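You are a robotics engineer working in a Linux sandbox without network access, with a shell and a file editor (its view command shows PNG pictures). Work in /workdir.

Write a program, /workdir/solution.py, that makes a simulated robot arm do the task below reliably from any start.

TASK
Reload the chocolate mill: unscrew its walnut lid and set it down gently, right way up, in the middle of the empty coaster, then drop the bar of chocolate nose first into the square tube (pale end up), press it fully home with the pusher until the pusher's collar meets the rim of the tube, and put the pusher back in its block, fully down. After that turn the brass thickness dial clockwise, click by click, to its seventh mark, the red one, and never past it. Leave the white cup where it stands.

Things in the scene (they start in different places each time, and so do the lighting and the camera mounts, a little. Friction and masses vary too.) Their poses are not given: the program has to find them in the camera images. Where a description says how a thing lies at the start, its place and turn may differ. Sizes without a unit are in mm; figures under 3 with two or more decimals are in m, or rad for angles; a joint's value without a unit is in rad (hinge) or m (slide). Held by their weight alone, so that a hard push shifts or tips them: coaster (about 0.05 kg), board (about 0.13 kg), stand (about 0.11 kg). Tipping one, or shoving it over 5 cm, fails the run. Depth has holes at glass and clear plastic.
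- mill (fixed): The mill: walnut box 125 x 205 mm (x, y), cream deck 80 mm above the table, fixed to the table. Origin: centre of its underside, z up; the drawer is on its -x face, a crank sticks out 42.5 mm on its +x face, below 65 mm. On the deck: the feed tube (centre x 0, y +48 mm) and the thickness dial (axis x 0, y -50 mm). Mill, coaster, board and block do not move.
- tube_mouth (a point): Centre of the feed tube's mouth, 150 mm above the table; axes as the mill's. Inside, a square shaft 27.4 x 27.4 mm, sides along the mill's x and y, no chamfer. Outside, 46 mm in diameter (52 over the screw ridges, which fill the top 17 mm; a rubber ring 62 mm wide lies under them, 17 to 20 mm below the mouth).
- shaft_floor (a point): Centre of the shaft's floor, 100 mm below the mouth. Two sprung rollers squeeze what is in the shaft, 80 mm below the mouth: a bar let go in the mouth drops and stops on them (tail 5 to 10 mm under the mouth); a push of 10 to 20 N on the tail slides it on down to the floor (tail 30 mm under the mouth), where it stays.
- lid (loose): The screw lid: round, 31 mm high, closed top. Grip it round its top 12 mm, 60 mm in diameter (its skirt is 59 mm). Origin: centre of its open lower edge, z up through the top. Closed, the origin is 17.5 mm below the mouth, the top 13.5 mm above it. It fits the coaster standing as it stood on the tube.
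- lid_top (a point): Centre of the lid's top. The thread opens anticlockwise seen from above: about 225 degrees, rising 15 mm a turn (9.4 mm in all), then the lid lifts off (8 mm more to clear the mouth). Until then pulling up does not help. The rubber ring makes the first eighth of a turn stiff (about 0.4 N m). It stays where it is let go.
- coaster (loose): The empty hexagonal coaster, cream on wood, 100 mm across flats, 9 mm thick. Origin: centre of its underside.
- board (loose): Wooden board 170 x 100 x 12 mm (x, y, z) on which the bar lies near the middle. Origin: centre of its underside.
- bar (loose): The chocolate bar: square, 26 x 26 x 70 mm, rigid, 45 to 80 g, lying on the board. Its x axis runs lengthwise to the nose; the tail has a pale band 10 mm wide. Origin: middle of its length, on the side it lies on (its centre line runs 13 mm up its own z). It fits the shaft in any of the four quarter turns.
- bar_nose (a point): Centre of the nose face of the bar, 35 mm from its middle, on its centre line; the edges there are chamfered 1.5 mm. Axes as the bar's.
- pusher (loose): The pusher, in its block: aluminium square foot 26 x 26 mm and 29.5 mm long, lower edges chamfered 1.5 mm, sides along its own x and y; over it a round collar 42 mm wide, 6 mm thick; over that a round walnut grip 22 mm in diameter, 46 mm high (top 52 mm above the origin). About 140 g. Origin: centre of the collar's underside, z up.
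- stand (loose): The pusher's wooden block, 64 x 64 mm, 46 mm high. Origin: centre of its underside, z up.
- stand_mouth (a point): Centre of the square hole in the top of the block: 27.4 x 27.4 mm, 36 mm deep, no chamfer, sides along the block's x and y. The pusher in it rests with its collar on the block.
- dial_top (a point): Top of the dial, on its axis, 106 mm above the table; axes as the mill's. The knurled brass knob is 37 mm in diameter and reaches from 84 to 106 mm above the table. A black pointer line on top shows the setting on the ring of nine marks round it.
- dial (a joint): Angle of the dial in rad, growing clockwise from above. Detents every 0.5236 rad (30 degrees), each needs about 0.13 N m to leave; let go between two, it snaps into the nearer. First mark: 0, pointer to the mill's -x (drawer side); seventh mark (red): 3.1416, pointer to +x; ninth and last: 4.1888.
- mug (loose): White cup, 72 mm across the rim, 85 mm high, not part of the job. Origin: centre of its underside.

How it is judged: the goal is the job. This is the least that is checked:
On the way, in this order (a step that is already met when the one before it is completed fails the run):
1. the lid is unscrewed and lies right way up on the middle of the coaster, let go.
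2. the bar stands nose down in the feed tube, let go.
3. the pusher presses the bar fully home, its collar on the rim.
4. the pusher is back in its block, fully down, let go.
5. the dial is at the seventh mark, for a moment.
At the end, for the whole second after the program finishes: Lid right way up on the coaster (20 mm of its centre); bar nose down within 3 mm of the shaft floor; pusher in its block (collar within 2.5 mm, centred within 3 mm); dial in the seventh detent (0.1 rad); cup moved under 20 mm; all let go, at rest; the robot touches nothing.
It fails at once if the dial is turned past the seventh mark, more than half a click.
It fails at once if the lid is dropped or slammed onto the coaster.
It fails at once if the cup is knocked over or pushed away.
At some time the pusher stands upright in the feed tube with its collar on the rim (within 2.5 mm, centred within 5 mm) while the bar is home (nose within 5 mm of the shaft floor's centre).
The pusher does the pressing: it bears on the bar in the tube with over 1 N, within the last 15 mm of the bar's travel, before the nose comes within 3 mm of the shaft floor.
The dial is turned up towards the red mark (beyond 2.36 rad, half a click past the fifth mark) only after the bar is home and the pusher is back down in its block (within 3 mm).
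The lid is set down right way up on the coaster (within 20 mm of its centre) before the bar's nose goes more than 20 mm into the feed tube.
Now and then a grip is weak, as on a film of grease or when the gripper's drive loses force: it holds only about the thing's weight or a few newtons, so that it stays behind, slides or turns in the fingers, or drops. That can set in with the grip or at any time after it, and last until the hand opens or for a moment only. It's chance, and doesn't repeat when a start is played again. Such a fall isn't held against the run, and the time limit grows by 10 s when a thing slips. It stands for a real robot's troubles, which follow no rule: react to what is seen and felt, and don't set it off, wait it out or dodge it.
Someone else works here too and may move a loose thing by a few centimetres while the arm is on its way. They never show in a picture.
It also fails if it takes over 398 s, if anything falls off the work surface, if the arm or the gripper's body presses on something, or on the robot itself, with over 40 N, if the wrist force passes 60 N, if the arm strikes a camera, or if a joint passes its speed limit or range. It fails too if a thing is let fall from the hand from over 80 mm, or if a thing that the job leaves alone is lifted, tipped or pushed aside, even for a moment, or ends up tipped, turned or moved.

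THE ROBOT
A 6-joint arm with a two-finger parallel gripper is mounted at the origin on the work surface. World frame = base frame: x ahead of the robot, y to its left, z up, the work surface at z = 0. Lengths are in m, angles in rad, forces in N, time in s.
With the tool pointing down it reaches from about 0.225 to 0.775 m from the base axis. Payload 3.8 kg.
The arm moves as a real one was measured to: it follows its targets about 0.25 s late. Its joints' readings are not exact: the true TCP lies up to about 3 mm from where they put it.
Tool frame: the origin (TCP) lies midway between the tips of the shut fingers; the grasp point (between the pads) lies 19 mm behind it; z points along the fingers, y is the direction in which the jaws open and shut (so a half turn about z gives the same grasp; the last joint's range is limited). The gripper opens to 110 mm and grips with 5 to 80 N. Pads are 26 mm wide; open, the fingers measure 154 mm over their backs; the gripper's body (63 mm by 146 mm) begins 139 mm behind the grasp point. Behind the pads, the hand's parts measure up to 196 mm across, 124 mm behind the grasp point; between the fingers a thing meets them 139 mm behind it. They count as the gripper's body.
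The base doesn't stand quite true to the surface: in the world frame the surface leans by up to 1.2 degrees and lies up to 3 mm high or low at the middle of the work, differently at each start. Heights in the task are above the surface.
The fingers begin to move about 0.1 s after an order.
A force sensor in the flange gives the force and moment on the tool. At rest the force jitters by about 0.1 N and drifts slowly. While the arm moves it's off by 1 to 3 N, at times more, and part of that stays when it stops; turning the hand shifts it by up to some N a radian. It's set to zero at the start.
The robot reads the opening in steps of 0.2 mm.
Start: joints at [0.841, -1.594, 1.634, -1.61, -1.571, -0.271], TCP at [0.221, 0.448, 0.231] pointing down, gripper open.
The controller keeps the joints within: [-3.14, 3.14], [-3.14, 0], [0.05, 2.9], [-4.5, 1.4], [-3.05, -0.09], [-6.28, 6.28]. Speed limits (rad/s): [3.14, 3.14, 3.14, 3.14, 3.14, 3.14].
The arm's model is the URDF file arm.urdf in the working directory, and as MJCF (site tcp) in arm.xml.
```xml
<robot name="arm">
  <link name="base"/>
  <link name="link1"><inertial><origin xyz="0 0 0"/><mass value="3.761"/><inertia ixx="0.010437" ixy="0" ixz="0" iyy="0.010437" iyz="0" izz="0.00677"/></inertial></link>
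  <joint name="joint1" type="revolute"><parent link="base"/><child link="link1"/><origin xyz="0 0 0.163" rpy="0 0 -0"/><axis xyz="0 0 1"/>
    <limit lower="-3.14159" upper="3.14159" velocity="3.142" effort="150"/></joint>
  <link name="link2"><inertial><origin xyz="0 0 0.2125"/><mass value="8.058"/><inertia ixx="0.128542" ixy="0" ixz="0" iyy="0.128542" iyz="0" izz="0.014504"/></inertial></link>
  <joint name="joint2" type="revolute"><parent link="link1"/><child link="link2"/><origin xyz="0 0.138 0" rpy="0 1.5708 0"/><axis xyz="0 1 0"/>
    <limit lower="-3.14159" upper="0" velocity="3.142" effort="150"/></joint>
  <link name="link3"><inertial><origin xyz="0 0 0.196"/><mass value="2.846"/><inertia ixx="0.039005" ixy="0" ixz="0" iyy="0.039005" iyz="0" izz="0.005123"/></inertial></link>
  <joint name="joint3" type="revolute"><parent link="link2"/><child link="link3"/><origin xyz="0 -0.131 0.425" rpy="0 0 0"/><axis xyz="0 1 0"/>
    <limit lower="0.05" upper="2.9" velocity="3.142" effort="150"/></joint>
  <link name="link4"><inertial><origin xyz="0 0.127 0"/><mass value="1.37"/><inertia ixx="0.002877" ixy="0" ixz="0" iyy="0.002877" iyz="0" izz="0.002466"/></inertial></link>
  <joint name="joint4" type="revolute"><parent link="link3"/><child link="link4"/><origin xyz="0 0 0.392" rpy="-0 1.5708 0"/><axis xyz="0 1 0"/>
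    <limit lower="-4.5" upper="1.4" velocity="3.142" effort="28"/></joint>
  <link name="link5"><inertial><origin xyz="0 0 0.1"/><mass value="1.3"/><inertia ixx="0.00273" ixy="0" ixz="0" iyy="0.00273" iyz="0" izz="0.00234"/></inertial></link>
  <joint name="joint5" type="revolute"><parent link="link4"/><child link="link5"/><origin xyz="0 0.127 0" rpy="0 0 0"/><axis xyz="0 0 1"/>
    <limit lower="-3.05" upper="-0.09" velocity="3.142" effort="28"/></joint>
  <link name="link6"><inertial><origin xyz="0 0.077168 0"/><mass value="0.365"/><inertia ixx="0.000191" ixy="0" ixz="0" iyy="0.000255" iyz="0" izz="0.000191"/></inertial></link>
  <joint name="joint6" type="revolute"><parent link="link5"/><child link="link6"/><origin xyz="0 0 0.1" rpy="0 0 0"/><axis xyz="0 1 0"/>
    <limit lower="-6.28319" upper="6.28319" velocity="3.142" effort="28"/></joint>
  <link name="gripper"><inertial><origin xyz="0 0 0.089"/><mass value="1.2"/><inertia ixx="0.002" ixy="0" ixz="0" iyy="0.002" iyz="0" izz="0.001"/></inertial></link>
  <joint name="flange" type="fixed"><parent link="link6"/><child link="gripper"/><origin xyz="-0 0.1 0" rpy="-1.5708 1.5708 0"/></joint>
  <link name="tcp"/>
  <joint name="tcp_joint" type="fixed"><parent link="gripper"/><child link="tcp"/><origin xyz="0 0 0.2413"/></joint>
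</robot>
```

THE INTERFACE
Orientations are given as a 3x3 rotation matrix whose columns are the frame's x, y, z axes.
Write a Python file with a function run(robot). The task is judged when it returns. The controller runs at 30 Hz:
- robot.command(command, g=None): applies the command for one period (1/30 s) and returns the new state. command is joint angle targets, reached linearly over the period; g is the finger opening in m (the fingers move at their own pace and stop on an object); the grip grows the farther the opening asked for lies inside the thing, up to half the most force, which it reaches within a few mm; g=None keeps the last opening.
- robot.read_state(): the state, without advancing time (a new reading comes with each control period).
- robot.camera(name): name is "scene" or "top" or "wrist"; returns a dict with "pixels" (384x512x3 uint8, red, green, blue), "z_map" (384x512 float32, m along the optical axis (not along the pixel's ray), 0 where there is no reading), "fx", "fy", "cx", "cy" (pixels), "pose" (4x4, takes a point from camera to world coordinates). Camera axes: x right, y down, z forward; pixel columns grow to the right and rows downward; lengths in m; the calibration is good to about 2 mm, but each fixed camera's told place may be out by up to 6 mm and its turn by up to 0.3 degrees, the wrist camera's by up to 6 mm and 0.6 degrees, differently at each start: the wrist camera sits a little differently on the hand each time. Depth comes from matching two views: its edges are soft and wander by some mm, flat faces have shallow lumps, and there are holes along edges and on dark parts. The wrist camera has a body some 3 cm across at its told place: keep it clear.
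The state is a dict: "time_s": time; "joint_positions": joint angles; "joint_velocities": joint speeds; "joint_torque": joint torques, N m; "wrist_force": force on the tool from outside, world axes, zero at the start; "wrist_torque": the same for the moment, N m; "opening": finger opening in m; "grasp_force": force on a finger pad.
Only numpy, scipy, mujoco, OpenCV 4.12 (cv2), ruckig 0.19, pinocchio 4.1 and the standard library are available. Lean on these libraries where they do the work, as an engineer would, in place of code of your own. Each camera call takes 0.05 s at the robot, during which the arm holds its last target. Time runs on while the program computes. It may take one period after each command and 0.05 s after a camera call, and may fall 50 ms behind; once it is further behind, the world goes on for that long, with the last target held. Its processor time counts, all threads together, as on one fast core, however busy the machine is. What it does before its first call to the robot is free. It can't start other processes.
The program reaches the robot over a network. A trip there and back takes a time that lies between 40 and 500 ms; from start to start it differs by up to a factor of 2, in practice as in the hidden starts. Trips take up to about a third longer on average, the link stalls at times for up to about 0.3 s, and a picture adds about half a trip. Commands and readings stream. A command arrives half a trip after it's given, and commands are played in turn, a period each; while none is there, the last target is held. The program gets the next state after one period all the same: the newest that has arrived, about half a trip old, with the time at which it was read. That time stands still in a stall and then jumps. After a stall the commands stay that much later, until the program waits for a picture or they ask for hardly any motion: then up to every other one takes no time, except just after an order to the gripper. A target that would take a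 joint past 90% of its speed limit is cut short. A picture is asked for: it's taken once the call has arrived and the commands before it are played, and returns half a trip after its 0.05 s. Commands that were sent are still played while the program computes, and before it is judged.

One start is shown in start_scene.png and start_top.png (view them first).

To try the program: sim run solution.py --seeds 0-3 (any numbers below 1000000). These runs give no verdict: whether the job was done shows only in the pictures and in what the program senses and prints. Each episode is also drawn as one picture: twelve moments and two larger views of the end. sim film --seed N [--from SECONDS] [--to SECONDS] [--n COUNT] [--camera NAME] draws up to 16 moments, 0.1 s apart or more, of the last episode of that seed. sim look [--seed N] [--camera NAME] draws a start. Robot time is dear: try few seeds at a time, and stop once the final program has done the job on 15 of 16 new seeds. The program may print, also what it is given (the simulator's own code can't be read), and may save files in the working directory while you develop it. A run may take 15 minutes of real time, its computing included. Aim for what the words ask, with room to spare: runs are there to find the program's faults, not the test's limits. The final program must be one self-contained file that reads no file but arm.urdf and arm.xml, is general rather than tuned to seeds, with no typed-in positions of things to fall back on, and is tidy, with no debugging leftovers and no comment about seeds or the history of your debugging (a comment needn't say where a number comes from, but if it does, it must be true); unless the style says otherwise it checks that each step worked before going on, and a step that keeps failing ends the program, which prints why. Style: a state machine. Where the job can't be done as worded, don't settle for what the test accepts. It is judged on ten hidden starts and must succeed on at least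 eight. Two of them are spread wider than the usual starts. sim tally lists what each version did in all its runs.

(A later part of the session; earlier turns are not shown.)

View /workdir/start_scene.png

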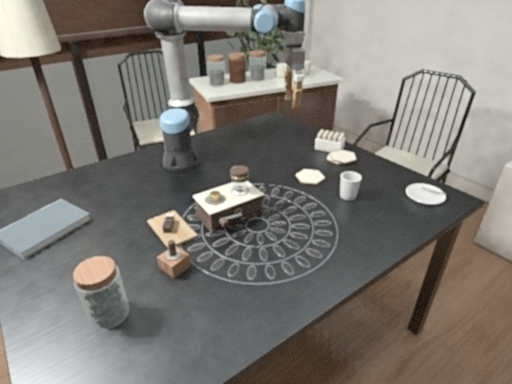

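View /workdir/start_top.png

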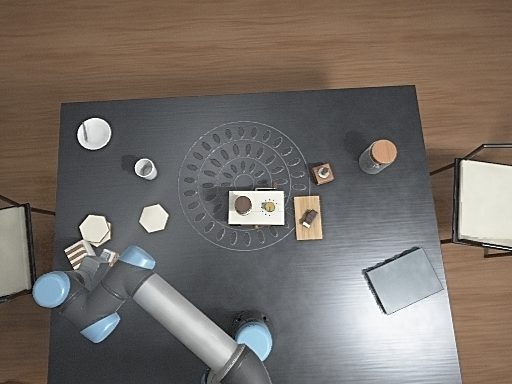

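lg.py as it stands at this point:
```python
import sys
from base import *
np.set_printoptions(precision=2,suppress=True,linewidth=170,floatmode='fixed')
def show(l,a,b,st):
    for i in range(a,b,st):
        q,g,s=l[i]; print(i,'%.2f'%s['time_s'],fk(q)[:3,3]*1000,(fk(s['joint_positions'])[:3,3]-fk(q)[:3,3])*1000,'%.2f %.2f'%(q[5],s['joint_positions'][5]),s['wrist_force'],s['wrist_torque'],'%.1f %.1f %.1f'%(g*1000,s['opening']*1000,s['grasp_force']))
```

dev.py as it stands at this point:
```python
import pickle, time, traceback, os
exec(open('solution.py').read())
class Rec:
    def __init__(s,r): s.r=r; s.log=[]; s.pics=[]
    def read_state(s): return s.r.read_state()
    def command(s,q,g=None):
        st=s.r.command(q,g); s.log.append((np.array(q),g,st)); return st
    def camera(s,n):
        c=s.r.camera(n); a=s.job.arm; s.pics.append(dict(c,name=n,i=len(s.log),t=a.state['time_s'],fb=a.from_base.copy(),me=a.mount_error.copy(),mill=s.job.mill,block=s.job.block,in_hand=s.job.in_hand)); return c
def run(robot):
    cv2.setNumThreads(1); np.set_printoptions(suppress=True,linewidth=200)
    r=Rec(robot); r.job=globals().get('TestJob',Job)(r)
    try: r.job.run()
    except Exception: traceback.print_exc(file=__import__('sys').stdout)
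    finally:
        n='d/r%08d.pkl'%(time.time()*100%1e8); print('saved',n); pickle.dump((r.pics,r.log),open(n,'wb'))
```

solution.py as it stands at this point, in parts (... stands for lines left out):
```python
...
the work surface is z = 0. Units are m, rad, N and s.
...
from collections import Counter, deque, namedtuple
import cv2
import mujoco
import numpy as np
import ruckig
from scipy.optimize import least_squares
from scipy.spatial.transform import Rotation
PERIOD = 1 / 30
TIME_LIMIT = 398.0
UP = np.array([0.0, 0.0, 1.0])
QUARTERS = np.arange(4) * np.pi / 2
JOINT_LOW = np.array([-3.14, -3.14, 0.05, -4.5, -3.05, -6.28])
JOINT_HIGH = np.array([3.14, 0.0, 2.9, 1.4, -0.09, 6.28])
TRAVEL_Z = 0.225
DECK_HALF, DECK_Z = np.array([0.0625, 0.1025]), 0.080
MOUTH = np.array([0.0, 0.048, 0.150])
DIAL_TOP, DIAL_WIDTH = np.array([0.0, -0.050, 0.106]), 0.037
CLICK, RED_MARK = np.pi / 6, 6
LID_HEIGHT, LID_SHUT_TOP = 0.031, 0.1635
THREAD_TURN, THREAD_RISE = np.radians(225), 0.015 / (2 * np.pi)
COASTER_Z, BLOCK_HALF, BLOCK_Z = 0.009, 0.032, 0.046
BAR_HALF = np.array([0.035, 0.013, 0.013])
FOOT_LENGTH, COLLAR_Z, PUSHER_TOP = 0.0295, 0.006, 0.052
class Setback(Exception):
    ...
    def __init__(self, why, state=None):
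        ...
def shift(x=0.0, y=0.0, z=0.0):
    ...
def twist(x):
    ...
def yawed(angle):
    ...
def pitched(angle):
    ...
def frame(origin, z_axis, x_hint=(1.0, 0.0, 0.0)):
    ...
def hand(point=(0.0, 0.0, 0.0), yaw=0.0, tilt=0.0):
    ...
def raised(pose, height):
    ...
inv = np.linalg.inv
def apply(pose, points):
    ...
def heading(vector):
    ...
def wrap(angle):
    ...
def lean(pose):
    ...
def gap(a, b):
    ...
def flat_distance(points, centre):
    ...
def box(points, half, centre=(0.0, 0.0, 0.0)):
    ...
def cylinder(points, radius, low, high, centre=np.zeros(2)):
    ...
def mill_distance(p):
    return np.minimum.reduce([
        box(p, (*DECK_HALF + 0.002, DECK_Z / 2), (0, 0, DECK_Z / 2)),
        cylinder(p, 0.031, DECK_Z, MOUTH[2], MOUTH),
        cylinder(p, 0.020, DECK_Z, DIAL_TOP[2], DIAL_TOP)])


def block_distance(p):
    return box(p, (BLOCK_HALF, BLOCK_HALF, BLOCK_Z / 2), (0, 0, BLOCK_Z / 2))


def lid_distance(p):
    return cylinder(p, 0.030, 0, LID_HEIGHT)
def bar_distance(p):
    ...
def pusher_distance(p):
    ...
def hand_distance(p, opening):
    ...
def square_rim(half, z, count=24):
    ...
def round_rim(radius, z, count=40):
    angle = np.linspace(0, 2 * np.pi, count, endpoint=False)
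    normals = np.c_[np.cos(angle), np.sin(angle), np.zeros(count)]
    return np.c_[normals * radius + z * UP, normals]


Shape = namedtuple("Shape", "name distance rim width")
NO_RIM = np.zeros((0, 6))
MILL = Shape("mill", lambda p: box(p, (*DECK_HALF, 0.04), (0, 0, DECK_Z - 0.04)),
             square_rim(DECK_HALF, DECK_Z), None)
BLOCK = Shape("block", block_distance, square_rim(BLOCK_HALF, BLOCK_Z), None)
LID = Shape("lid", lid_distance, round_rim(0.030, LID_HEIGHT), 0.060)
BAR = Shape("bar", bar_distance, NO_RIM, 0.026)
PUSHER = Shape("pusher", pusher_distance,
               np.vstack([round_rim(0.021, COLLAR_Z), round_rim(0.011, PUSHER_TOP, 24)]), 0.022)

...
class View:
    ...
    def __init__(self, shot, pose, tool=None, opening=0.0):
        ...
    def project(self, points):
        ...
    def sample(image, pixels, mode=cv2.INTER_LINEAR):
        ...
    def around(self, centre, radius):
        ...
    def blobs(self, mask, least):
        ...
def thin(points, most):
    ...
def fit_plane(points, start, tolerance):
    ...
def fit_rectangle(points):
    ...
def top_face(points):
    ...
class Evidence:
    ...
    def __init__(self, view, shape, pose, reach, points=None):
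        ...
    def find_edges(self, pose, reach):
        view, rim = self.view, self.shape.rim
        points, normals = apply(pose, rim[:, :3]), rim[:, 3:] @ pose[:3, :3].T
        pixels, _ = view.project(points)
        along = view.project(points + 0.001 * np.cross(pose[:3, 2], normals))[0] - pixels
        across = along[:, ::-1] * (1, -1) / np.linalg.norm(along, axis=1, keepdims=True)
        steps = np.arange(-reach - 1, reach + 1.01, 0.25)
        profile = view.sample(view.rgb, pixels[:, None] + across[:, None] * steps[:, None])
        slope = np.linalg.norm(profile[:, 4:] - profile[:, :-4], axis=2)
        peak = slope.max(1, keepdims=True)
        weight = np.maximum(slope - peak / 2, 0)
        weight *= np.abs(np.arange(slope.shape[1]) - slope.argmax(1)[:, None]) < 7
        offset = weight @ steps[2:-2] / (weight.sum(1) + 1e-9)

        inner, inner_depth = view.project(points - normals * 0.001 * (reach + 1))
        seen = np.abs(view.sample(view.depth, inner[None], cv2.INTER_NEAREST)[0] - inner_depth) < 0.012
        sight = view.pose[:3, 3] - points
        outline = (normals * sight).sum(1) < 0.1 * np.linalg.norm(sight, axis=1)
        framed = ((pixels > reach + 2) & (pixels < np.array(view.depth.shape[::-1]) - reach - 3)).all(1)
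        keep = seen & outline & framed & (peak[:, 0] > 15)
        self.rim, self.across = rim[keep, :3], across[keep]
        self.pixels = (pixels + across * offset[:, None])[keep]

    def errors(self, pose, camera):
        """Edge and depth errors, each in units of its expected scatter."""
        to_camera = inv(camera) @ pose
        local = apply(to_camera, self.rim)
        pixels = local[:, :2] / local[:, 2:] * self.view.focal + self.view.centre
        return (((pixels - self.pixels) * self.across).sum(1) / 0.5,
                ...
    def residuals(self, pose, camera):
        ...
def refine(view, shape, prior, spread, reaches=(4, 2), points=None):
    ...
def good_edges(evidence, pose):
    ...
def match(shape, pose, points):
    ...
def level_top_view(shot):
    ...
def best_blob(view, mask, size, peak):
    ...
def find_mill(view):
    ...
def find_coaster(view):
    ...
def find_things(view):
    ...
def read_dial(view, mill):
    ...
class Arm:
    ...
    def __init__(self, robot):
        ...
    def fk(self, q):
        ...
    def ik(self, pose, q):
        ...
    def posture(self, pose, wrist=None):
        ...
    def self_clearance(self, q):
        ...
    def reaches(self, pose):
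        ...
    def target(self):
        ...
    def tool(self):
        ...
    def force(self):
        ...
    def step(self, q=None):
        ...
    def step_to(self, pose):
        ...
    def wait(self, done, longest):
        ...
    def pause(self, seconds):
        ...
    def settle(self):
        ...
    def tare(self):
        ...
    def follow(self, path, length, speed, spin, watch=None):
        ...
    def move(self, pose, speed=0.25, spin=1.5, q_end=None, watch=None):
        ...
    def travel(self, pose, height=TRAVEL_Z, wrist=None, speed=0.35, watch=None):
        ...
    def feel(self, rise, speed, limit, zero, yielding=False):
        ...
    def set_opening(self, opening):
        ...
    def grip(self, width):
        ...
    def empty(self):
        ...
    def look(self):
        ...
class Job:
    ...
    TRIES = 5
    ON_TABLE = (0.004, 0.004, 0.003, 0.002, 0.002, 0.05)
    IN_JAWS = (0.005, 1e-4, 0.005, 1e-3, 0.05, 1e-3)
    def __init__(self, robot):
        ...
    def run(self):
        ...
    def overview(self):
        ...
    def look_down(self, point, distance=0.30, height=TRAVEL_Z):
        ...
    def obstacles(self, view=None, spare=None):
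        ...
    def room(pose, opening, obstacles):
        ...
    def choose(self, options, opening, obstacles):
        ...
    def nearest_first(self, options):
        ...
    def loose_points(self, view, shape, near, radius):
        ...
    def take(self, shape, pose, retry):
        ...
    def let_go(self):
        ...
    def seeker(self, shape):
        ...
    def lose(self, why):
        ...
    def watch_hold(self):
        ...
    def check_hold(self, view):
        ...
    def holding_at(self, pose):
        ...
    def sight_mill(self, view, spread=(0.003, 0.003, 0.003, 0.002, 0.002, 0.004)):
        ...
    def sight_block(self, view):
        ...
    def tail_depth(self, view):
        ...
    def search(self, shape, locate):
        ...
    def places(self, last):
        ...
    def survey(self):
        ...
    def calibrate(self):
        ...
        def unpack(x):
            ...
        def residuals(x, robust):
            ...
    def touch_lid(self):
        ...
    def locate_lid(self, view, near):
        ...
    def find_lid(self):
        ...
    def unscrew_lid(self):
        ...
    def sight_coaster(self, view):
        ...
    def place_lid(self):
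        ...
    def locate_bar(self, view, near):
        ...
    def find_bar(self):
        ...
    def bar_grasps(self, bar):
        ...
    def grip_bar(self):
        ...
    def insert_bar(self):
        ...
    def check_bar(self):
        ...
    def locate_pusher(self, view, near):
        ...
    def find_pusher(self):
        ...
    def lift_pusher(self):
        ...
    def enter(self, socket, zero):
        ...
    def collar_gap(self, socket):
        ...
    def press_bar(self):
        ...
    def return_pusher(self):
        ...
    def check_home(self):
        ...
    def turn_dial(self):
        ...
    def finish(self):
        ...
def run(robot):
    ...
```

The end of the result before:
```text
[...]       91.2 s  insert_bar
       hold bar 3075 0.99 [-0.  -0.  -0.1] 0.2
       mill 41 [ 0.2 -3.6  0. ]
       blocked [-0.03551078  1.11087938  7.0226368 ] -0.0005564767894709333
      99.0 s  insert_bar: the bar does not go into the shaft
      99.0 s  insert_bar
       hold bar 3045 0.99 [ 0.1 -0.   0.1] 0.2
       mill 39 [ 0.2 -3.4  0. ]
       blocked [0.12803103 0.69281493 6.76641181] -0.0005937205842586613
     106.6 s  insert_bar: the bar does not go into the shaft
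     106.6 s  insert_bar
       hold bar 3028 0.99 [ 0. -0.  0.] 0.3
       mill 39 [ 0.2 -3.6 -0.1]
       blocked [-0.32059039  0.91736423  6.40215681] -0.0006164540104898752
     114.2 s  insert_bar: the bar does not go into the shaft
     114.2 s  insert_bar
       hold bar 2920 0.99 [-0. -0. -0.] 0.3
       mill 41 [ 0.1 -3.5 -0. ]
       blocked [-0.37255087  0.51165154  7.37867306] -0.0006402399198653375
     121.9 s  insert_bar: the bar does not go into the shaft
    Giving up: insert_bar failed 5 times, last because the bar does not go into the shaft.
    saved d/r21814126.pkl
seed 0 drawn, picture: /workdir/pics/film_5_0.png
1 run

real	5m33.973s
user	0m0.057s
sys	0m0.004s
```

```bash
cd /workdir; cat > off.py <<'E'
import pickle,glob,sys,time
exec(open('solution.py').read())
np.set_printoptions(suppress=True,precision=3,linewidth=200)
class R:
    def read_state(s): return dict(joint_positions=np.zeros(6),wrist_force=np.zeros(3),time_s=0)
arm=Arm(R())
def load(n=None):
    n=n or sorted(glob.glob('d/r*.pkl'))[-1]; return pickle.load(open(n,'rb'))
def view(p,l):
    arm.from_base=p['fb']; s=l[min(p['i'],len(l)-1)][2]
    return View(p,p['fb']@p['pose']@p['me'],arm.fk(s['joint_positions']),s['opening'])
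def sheet(ps,cols=4,name='m.png',sc=1):
    im=[cv2.putText(np.ascontiguousarray(p['pixels'][...,::-1]),'%.1f'%p['t'],(5,20),0,.6,(0,255,255),2) for p in ps]
    im+=[im[0]*0]*(-len(im)%cols); cv2.imwrite(name,cv2.resize(np.vstack([np.hstack(im[i:i+cols]) for i in range(0,len(im),cols)]),None,fx=sc,fy=sc,interpolation=cv2.INTER_AREA))
def draw(v,e,pose,f=3):
    im=cv2.resize(v.rgb[...,::-1].astype(np.uint8),None,fx=f,fy=f,interpolation=cv2.INTER_CUBIC)
    for p in v.project(apply(pose,e.shape.rim[:,:3]))[0]: cv2.circle(im,tuple(((p+.5)*f).astype(int).tolist()),1,(255,0,0),-1)
    for p in e.pixels: cv2.circle(im,tuple(((p+.5)*f).astype(int).tolist()),2,(0,0,255),-1)
    for p in v.project(apply(v.pose,e.points))[0]: cv2.circle(im,tuple(((p+.5)*f).astype(int).tolist()),1,(0,200,0),-1)
    return im
def show(l,a,b,st=3):
    for i,(q,g,s) in enumerate(l):
        if a<=s['time_s']<=b and i%st==0: print('%.2f'%s['time_s'],(arm.fk(q)[:3,3]*1000).round(1),((arm.fk(s['joint_positions'])-arm.fk(q))[:3,3]*1000).round(1),'%.2f'%s['joint_positions'][5],s['wrist_force'].round(1),s['wrist_torque'].round(2),'%.1f %.1f %.1f'%(g*1000,s['opening']*1000,s['grasp_force']))
E
python - <<'E'
exec(open('off.py').read())
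ps,l=load();print([round(p['t']) for p in ps])
p=ps[-1];v=view(p,l);pose,e=refine(v,MILL,p['mill'],(0.003, 0.003, 0.003, 0.002, 0.002, 0.004), (7, 3, 2))
cv2.imwrite('m.png',draw(v,e,pose));print(inv(p['mill'])@pose,e.errors(pose,v.pose)[0])
E
```

View /workdir/m.png

```text
[2, 7, 10, 14, 16, 19, 40, 45, 49, 63, 68, 73, 80, 85, 93, 100, 108, 116]
[[ 1.     0.001 -0.001  0.   ]
 [-0.001  1.    -0.001 -0.003]
 [ 0.001  0.001  1.    -0.   ]
 [ 0.     0.     0.     1.   ]] [-0.54  -0.218 -0.551 -1.208 -1.171 -0.339 -0.882 -0.779  4.891  4.866  4.829  0.619  4.511  4.088  3.635  2.953  0.152 -0.14   0.235 -0.459 -0.033  0.344 -0.633 -0.563 -0.392 -0.156  0.219  0.168
 -0.202 -0.094  0.065 -0.07  -0.134  0.439 -0.55  -0.194  0.119  0.376  0.129 -0.416 -0.522 -0.56  -0.536  0.019 -0.128 -0.018  0.118 -0.21 ]
```

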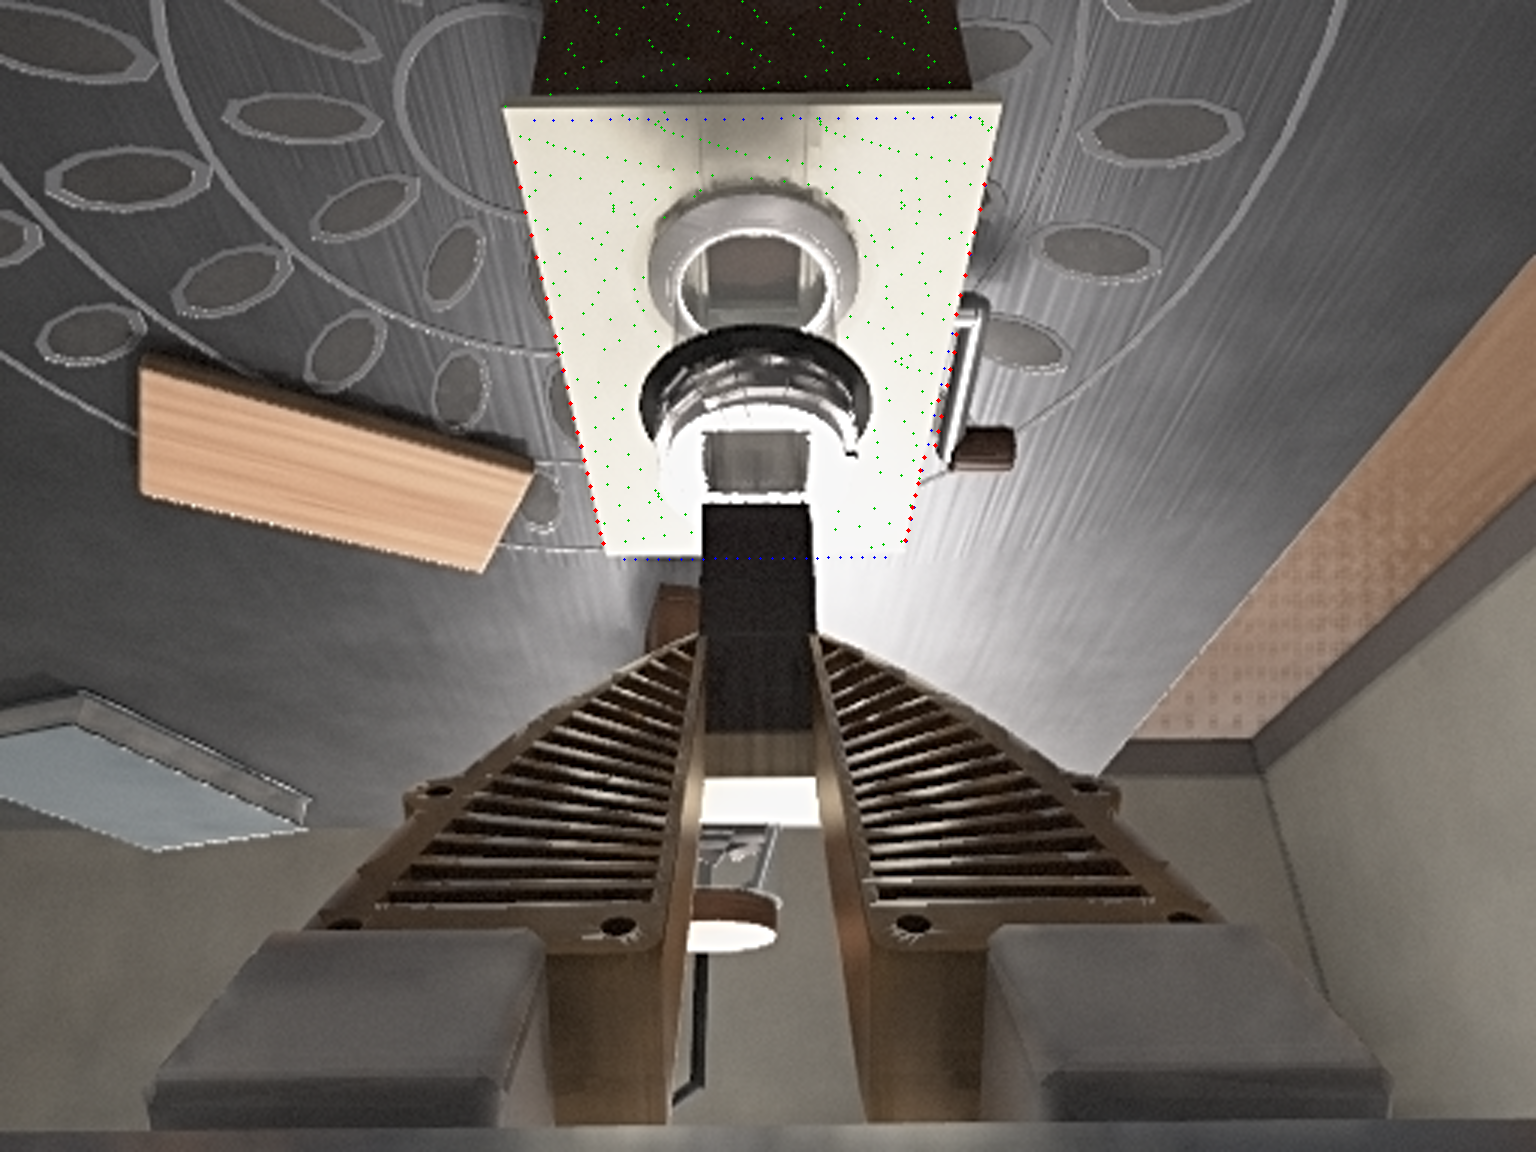

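```bash
cd /workdir; python - <<'E'
s=open('solution.py').read()
def rep(a,b):
    global s
    assert s.count(a)==1,(a,s.count(a)); s=s.replace(a,b)
rep('''MILL = Shape("mill", lambda p: box(p, (*DECK_HALF, 0.04), (0, 0, DECK_Z - 0.04)),
             square_rim(DECK_HALF, DECK_Z), None)''','''MILL = Shape("mill", deck_distance, square_rim(DECK_HALF, DECK_Z), None)''')
rep('''def block_distance''','''def deck_distance(p):
    """Distance to the deck's top face alone: the walls under it are set in."""
    beyond = np.linalg.norm(np.maximum(np.abs(p[..., :2]) - DECK_HALF, 0), axis=-1)
    return np.copysign(np.hypot(p[..., 2] - DECK_Z, beyond), p[..., 2] - DECK_Z)


def block_distance''')
a=s.index('        along = view.project(points + 0.001'); b=s.index('        self.rim, self.across = rim[keep')
s=s[:a]+'''        along = view.project(points + 0.001 * np.cross(pose[:3, 2], normals))[0] - pixels
        across = along[:, ::-1] * (1, -1) / np.linalg.norm(along, axis=1, keepdims=True)
        pixels_per_mm = ((view.project(points + 0.001 * normals)[0] - pixels) * across).sum(1, keepdims=True)
        across *= np.sign(pixels_per_mm)
        steps = np.arange(-reach - 1, reach + 1.01, 0.25)
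        profile = view.sample(view.rgb, pixels[:, None] + across[:, None] * steps[:, None])
        if self.shape is MILL:
            # The deck is the palest thing about: its edge is the first marked fall in brightness.
            slope = (profile[:, :-4] - profile[:, 4:]).mean(2)
            crest = (slope >= np.roll(slope, -1, 1)) & (slope > 0.45 * slope.max(1, keepdims=True))
            index, usable = crest.argmax(1), True
        else:
            # Where the side under an edge shows, the edge is easily confused with its foot.
            slope = np.linalg.norm(profile[:, :-4] - profile[:, 4:], axis=2)
            sight = view.pose[:3, 3] - points
            index, usable = slope.argmax(1), (normals * sight).sum(1) < 0.1 * np.linalg.norm(sight, axis=1)
        peak = slope[np.arange(len(slope)), index]
        weight = np.maximum(slope - peak[:, None] / 2, 0) * (np.abs(np.arange(slope.shape[1]) - index[:, None]) < 5)
        offset = weight @ steps[2:-2] / (weight.sum(1) + 1e-9)

        inner, inner_depth = view.project(points - normals * 0.001 * (reach + 2) / np.abs(pixels_per_mm))
        seen = np.abs(view.sample(view.depth, inner[None], cv2.INTER_NEAREST)[0] - inner_depth) < 0.012
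        framed = ((pixels > reach + 2) & (pixels < np.array(view.depth.shape[::-1]) - reach - 3)).all(1)
        keep = seen & usable & framed & (peak > 15)
'''+s[b:]
open('solution.py','w').write(s)
s=open('dev.py').read()
rep("c=s.r.camera(n);","t0=time.time(); c=s.r.camera(n); s.ct=getattr(s,'ct',0)+time.time()-t0;")
rep("r=Rec(robot);","T0=time.time(); r=Rec(robot);")
rep("print('saved',n)","print('saved',n,'real',round(time.time()-T0),'cam',round(r.ct),len(r.pics))")
open('dev.py','w').write(s)
E
python - <<'E'
exec(open('off.py').read())
ps,l=load()
S=(0.003, 0.003, 0.003, 0.002, 0.002, 0.004)
for p in ps[5:7]+ps[-5:]:
    v=view(p,l);pose,e=refine(v,MILL,p['mill'],S, (7, 3, 2))
    print(good_edges(e,pose),1000*((inv(p['mill'])@pose@shift(*MOUTH))[:3,3]-MOUTH))
cv2.imwrite('m.png',draw(v,e,pose));print(e.errors(pose,v.pose)[0].round(1))
o,_,_=pickle.load(open('d/p2.pkl','rb'))
for k in ('ins_a','ins_b','ins_c','tube'):
    v=View(o[k],p['fb']@o[k]['pose']@p['me']);pose,e=refine(v,MILL,p['mill'],S, (7, 3, 2))
    print(good_edges(e,pose),1000*((inv(p['mill'])@pose@shift(*MOUTH))[:3,3]-MOUTH))
E
time sim run dev.py --seeds 0-1
```

```text
78 [ 0.243  0.066 -0.207]
65 [ 0.093  0.127 -0.068]
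68 [ 0.229  0.257 -0.016]
67 [ 0.205  0.15  -0.075]
68 [ 0.158  0.25  -0.025]
67 [ 0.232  0.189 -0.049]
68 [0.176 0.221 0.019]
[ 1.3  0.6 -2.6 -4.9 -4.8  0.2  0.2  0.5 -4.1 -4.2 -4.  -4.3 -0.4  0.2  0.2  0.2 -0.3  0.1  0.5  0.3  0.4  0.4  0.5  0.5  0.3  0.1 -0.1 -0.4 -0.4 -0.5 -0.4 -0.3 -0.2 -0.2 -0.1 -0.1 -0.   0.   0.1
  0.1  0.1  0.2  0.1  0.   0.4  0.3  0.3 -0.  -0.2  0.4 -0.3  0.1  0.1  0.3 -0.2 -0.3  0.2  0.2 -0.  -0.1 -0.2 -0.3 -0.2 -0.2 -0.1  0.1  0.2  0.5 -0.4 -0.5 -0.5 -0.3 -0.1  0.2  0.2]
38 [-0.056  0.322  0.246]
86 [ 0.28  -0.104  0.001]
86 [ 0.341 -0.1   -0.109]
85 [ 0.137  0.086 -0.042]
seed 0: ran (207.51 s, 0.25 s of it while the program computed)
  peaks (forces smoothed over 0.04 s; joint_speed as a share of its limit): {'wrist_N': 34.44, 'joint_speed': 0.47}
  printed:
       0.0 s  survey
        {'mill': [0.645, -0.041], 'coaster': [0.447, 0.304], 'block': [0.621, -0.333], 'bar': [0.416, -0.174]}
       1.6 s  calibrate
       calib [ 3.9 -0.6  0.3 -8.  -3.3 -9.4 -2.9 -3.1 -0.6  2.9  5.9 11.1] [0.28 0.21 0.35 0.28] [90, 96, 82, 95]
      17.0 s  touch_lid
       touch True -1.0 163.2
      26.3 s  unscrew_lid
       hold lid 6836 0.99 [-0.2 -0.  -0.1] 0.0
      40.8 s  place_lid
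       hold lid 6954 0.97 [ 1.4 -0.   0. ] 0.1
       hold lid 7055 0.97 [ 0.1  0.  -0.1] 0.3
       landed True -0.4861567100333565
      55.9 s  find_lid
      63.6 s  find_bar
      69.1 s  grip_bar
       bar [ 0.414 -0.174  0.025] 21.0 45.0
       bar seen [-0.5 -0.5  0.5] 0.7
       hold bar 3273 0.98 [ 0.6 -0.  -0.2] 0.0
      80.4 s  insert_bar
       hold bar 2724 0.99 [-0.6  0.  -3.6] 6.5
       mill 69 [ 0.2  0.3 -0.1]
       in [ 0.1  0.3 -0.1]
      97.8 s  check_bar
       tail 0.008923600867961679 True
     102.0 s  find_pusher
       block 94 [ 616.3 -337.5   -0.5] 78.1
       pusher [ 0.2 -0.1 -0.1] [-0.1 -0.2 -0.2]
       pusher [ 0.3 -0.  -0.2] [ 0.  -1.2 -0.2]
     113.3 s  lift_pusher
       hold pusher 1697 0.97 [-0.2  0.  -0.1] 0.1
     117.8 s  press_bar
       hold pusher 1632 0.99 [ 0.1 -0.  -0.1] 0.1
       mill 75 [ 0.3  0.3 -0. ]
       pressing False [-0.3 -0.2  2.1] 0.0009999351745258733
       pressed True [-9.3  1.1 28.5] -0.0013591199116476382
       hold pusher 1648 0.99 [ 0.2 -0.1  0.2] 0.3
       left -0.00048420469627105667 [ 1.  -0.5  6.4]
     139.2 s  lift_pusher
       hold pusher 1626 0.98 [-0.3 -0.  -0.2] 0.3
     145.0 s  return_pusher
       block 96 [ 616.3 -337.6   -0.4] 78.4
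       hold pusher 1660 0.97 [ 0.1  0.  -0. ] 0.1
       returned [-1.3  0.5  4.7] -0.0005307885856731115
     165.6 s  find_pusher
       block 96 [ 616.3 -337.5   -0.5] 78.2
       pusher [-0.2 -0.7 -0. ] [-0.7 -0.8 -0.1]
     170.9 s  check_home
       tail 0.029364825955792567
     175.4 s  turn_dial
       dial 1.0025470692715452
       dial 2.026585375193747
       dial 3.019333439536189
       dial 3.993365335074216
       dial 5.029843081291199
       dial 5.9527849386760385
     198.8 s  turn_dial
       dial 5.958936946579846
     204.0 s  finish
    The job is done.
    saved d/r21889626.pkl real 673 cam 90 32
seed 1: ran (197.09 s, 0.28 s of it while the program computed)
  peaks (forces smoothed over 0.04 s; joint_speed as a share of its limit): {'wrist_N': 32.41, 'joint_speed': 0.47}
  printed:
       0.0 s  survey
        {'mill': [0.617, 0.08], 'coaster': [0.567, 0.265], 'block': [0.68, -0.171], 'bar': [0.511, -0.344]}
       1.6 s  calibrate
       calib [ 3.2 -4.6  0.1 -2.7 -3.8 -9.8  3.6 -2.2 -0.5  3.3  0.6  9.7] [0.32 0.27 0.3  0.31] [95, 96, 83, 95]
      16.3 s  touch_lid
       touch True -0.4 163.1
      25.0 s  unscrew_lid
       hold lid 6794 0.98 [ 1.5 -0.1 -0.2] 0.3
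      38.8 s  place_lid
       hold lid 6911 0.97 [ 0.  -0.  -0.1] 0.4
       hold lid 7002 0.98 [-1.2 -0.   0.1] 0.1
       landed True -0.5790265693868014
      52.6 s  find_lid
      60.5 s  find_bar
      66.1 s  grip_bar
       bar [ 0.515 -0.355  0.024] 15.0 45.0
       bar seen [-0.7  0.2  0.2] 0.4
       hold bar 3294 0.98 [ 1.2 -0.  -0.1] 0.2
      76.7 s  insert_bar
       hold bar 3209 0.98 [0.  0.  0.1] 0.1
       mill 39 [-0.1  0.2 -0.1]
       in [ 0.2  0.2 -0.1]
      93.5 s  check_bar
       tail 0.009123190870884923 True
      97.5 s  find_pusher
       block 83 [ 681.6 -184.1   -0.5] 21.799999999999997
       pusher [-0.3 -0.2 -0.1] [-0.3 -0.2 -0.1]
       pusher [ 0.1 -0.2 -0.1] [-0.2 -1.4 -0.2]
     108.4 s  lift_pusher
       hold pusher 1807 0.98 [ 0.2  0.  -0.2] 0.6
     112.8 s  press_bar
       hold pusher 1774 0.98 [-0.  -0.  -0.1] 0.2
       mill 74 [ 0.3  0.2 -0. ]
       pressing False [0.3 0.  2. ] 0.0009999071863778797
       pressed True [-6.6 -0.2 28.6] -0.0012006801763452535
       hold pusher 1752 0.99 [-0.2  0.   0.3] 0.2
       left -0.0005056611653054821 [0.6 0.1 4.8]
     133.6 s  lift_pusher
       hold pusher 1787 0.98 [ 0.1  0.  -0.1] 0.4
     139.2 s  return_pusher
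       block 90 [ 681.3 -184.1   -0.4] 22.200000000000003
       hold pusher 1792 0.98 [ 0.1 -0.  -0.1] 0.1
       returned [-0.9  0.1  7.3] -0.0006410450749594135
     159.3 s  find_pusher
       block 75 [ 681.3 -184.2   -0.5] 22.200000000000003
       pusher [-0.6 -0.5 -0. ] [-0.5 -0.5 -0.2]
     164.8 s  check_home
       tail 0.029558817683493582
     169.1 s  turn_dial
       dial 2.033015781938812
       dial 3.0786149430226426
       dial 4.006158353168435
       dial 5.015751614219604
       dial 5.953390478843235
     189.1 s  turn_dial
       dial 6.028183594882379
     193.7 s  finish
    The job is done.
    saved d/r21887425.pkl real 651 cam 81 31
seed 0 drawn, picture: /workdir/pics/film_7_0.png
seed 1 drawn, picture: /workdir/pics/film_7_1.png
2 run

real	11m29.560s
user	0m0.056s
sys	0m0.024s
```

View /workdir/m.png

View /workdir/pics/film_7_1.png

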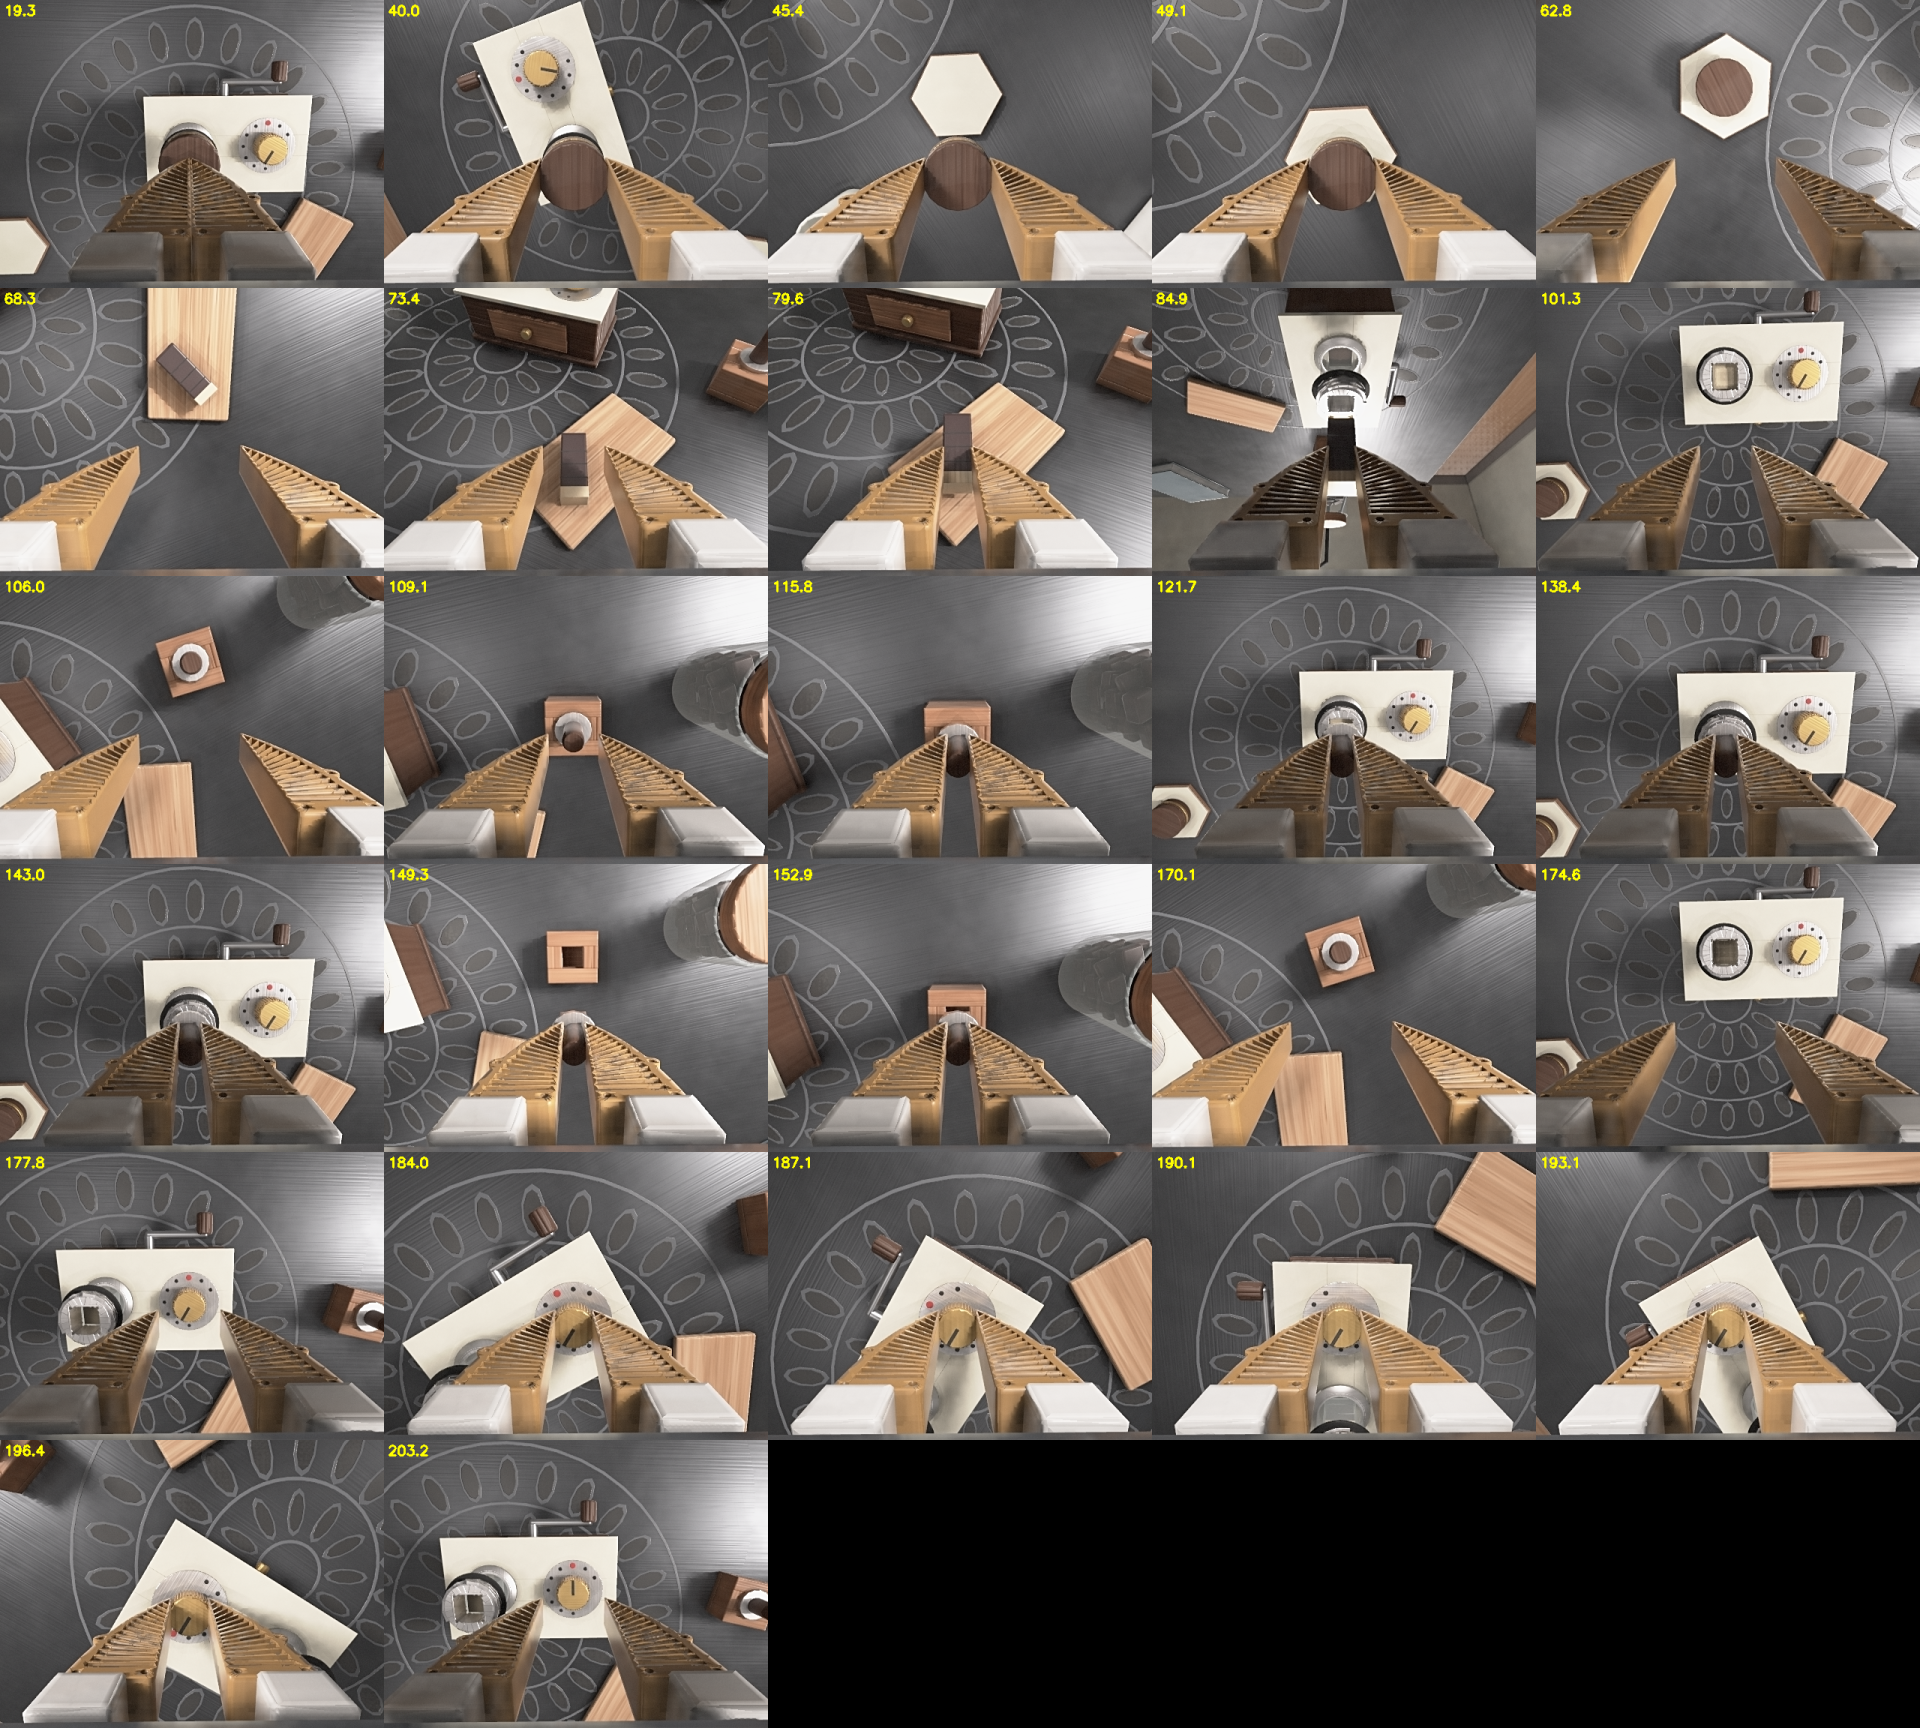

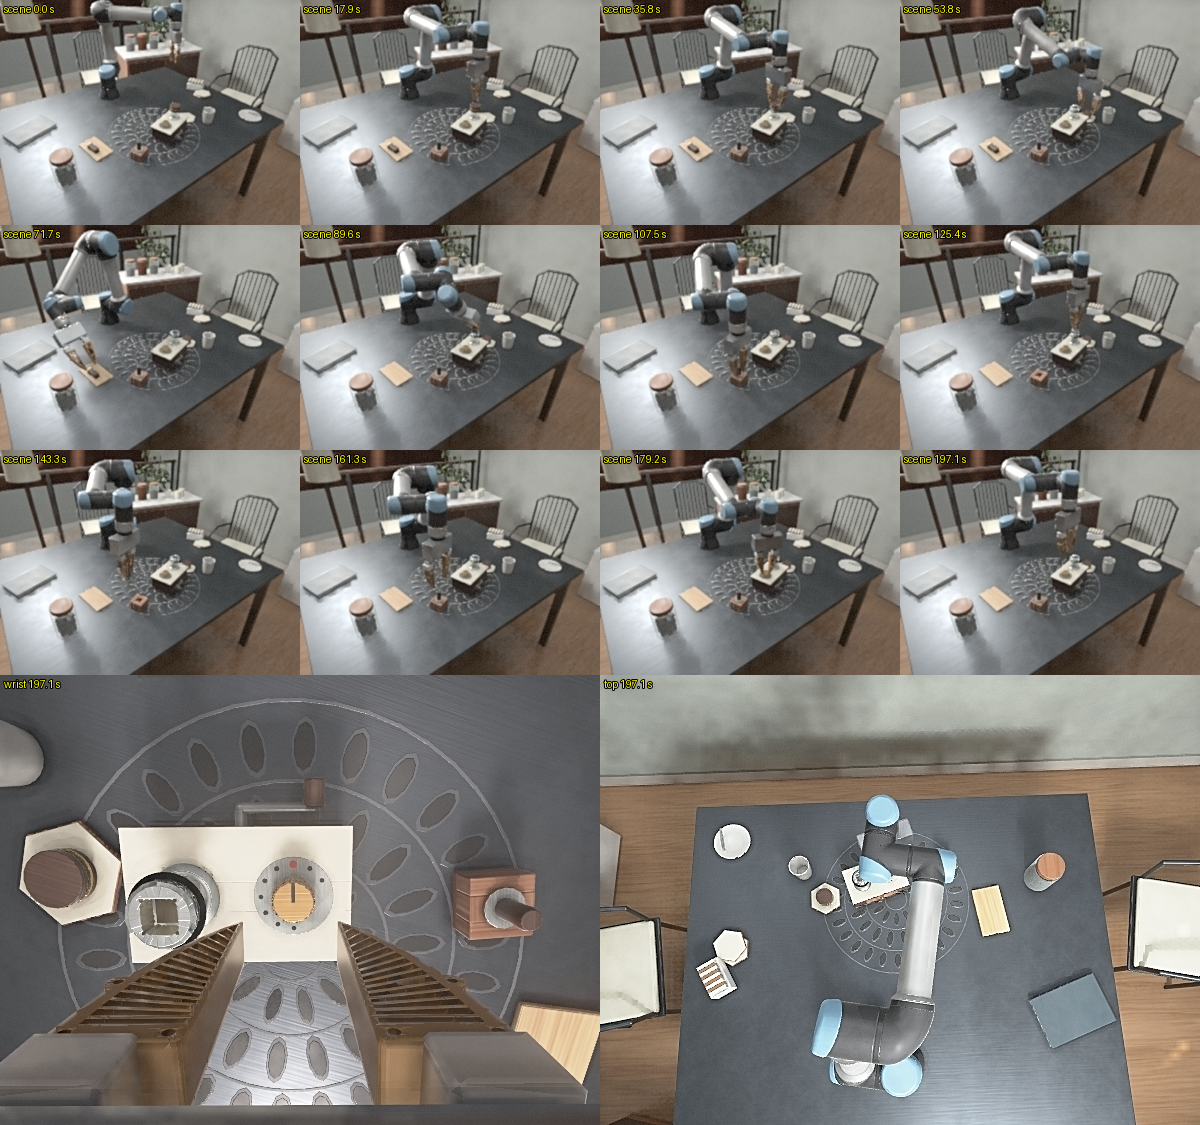

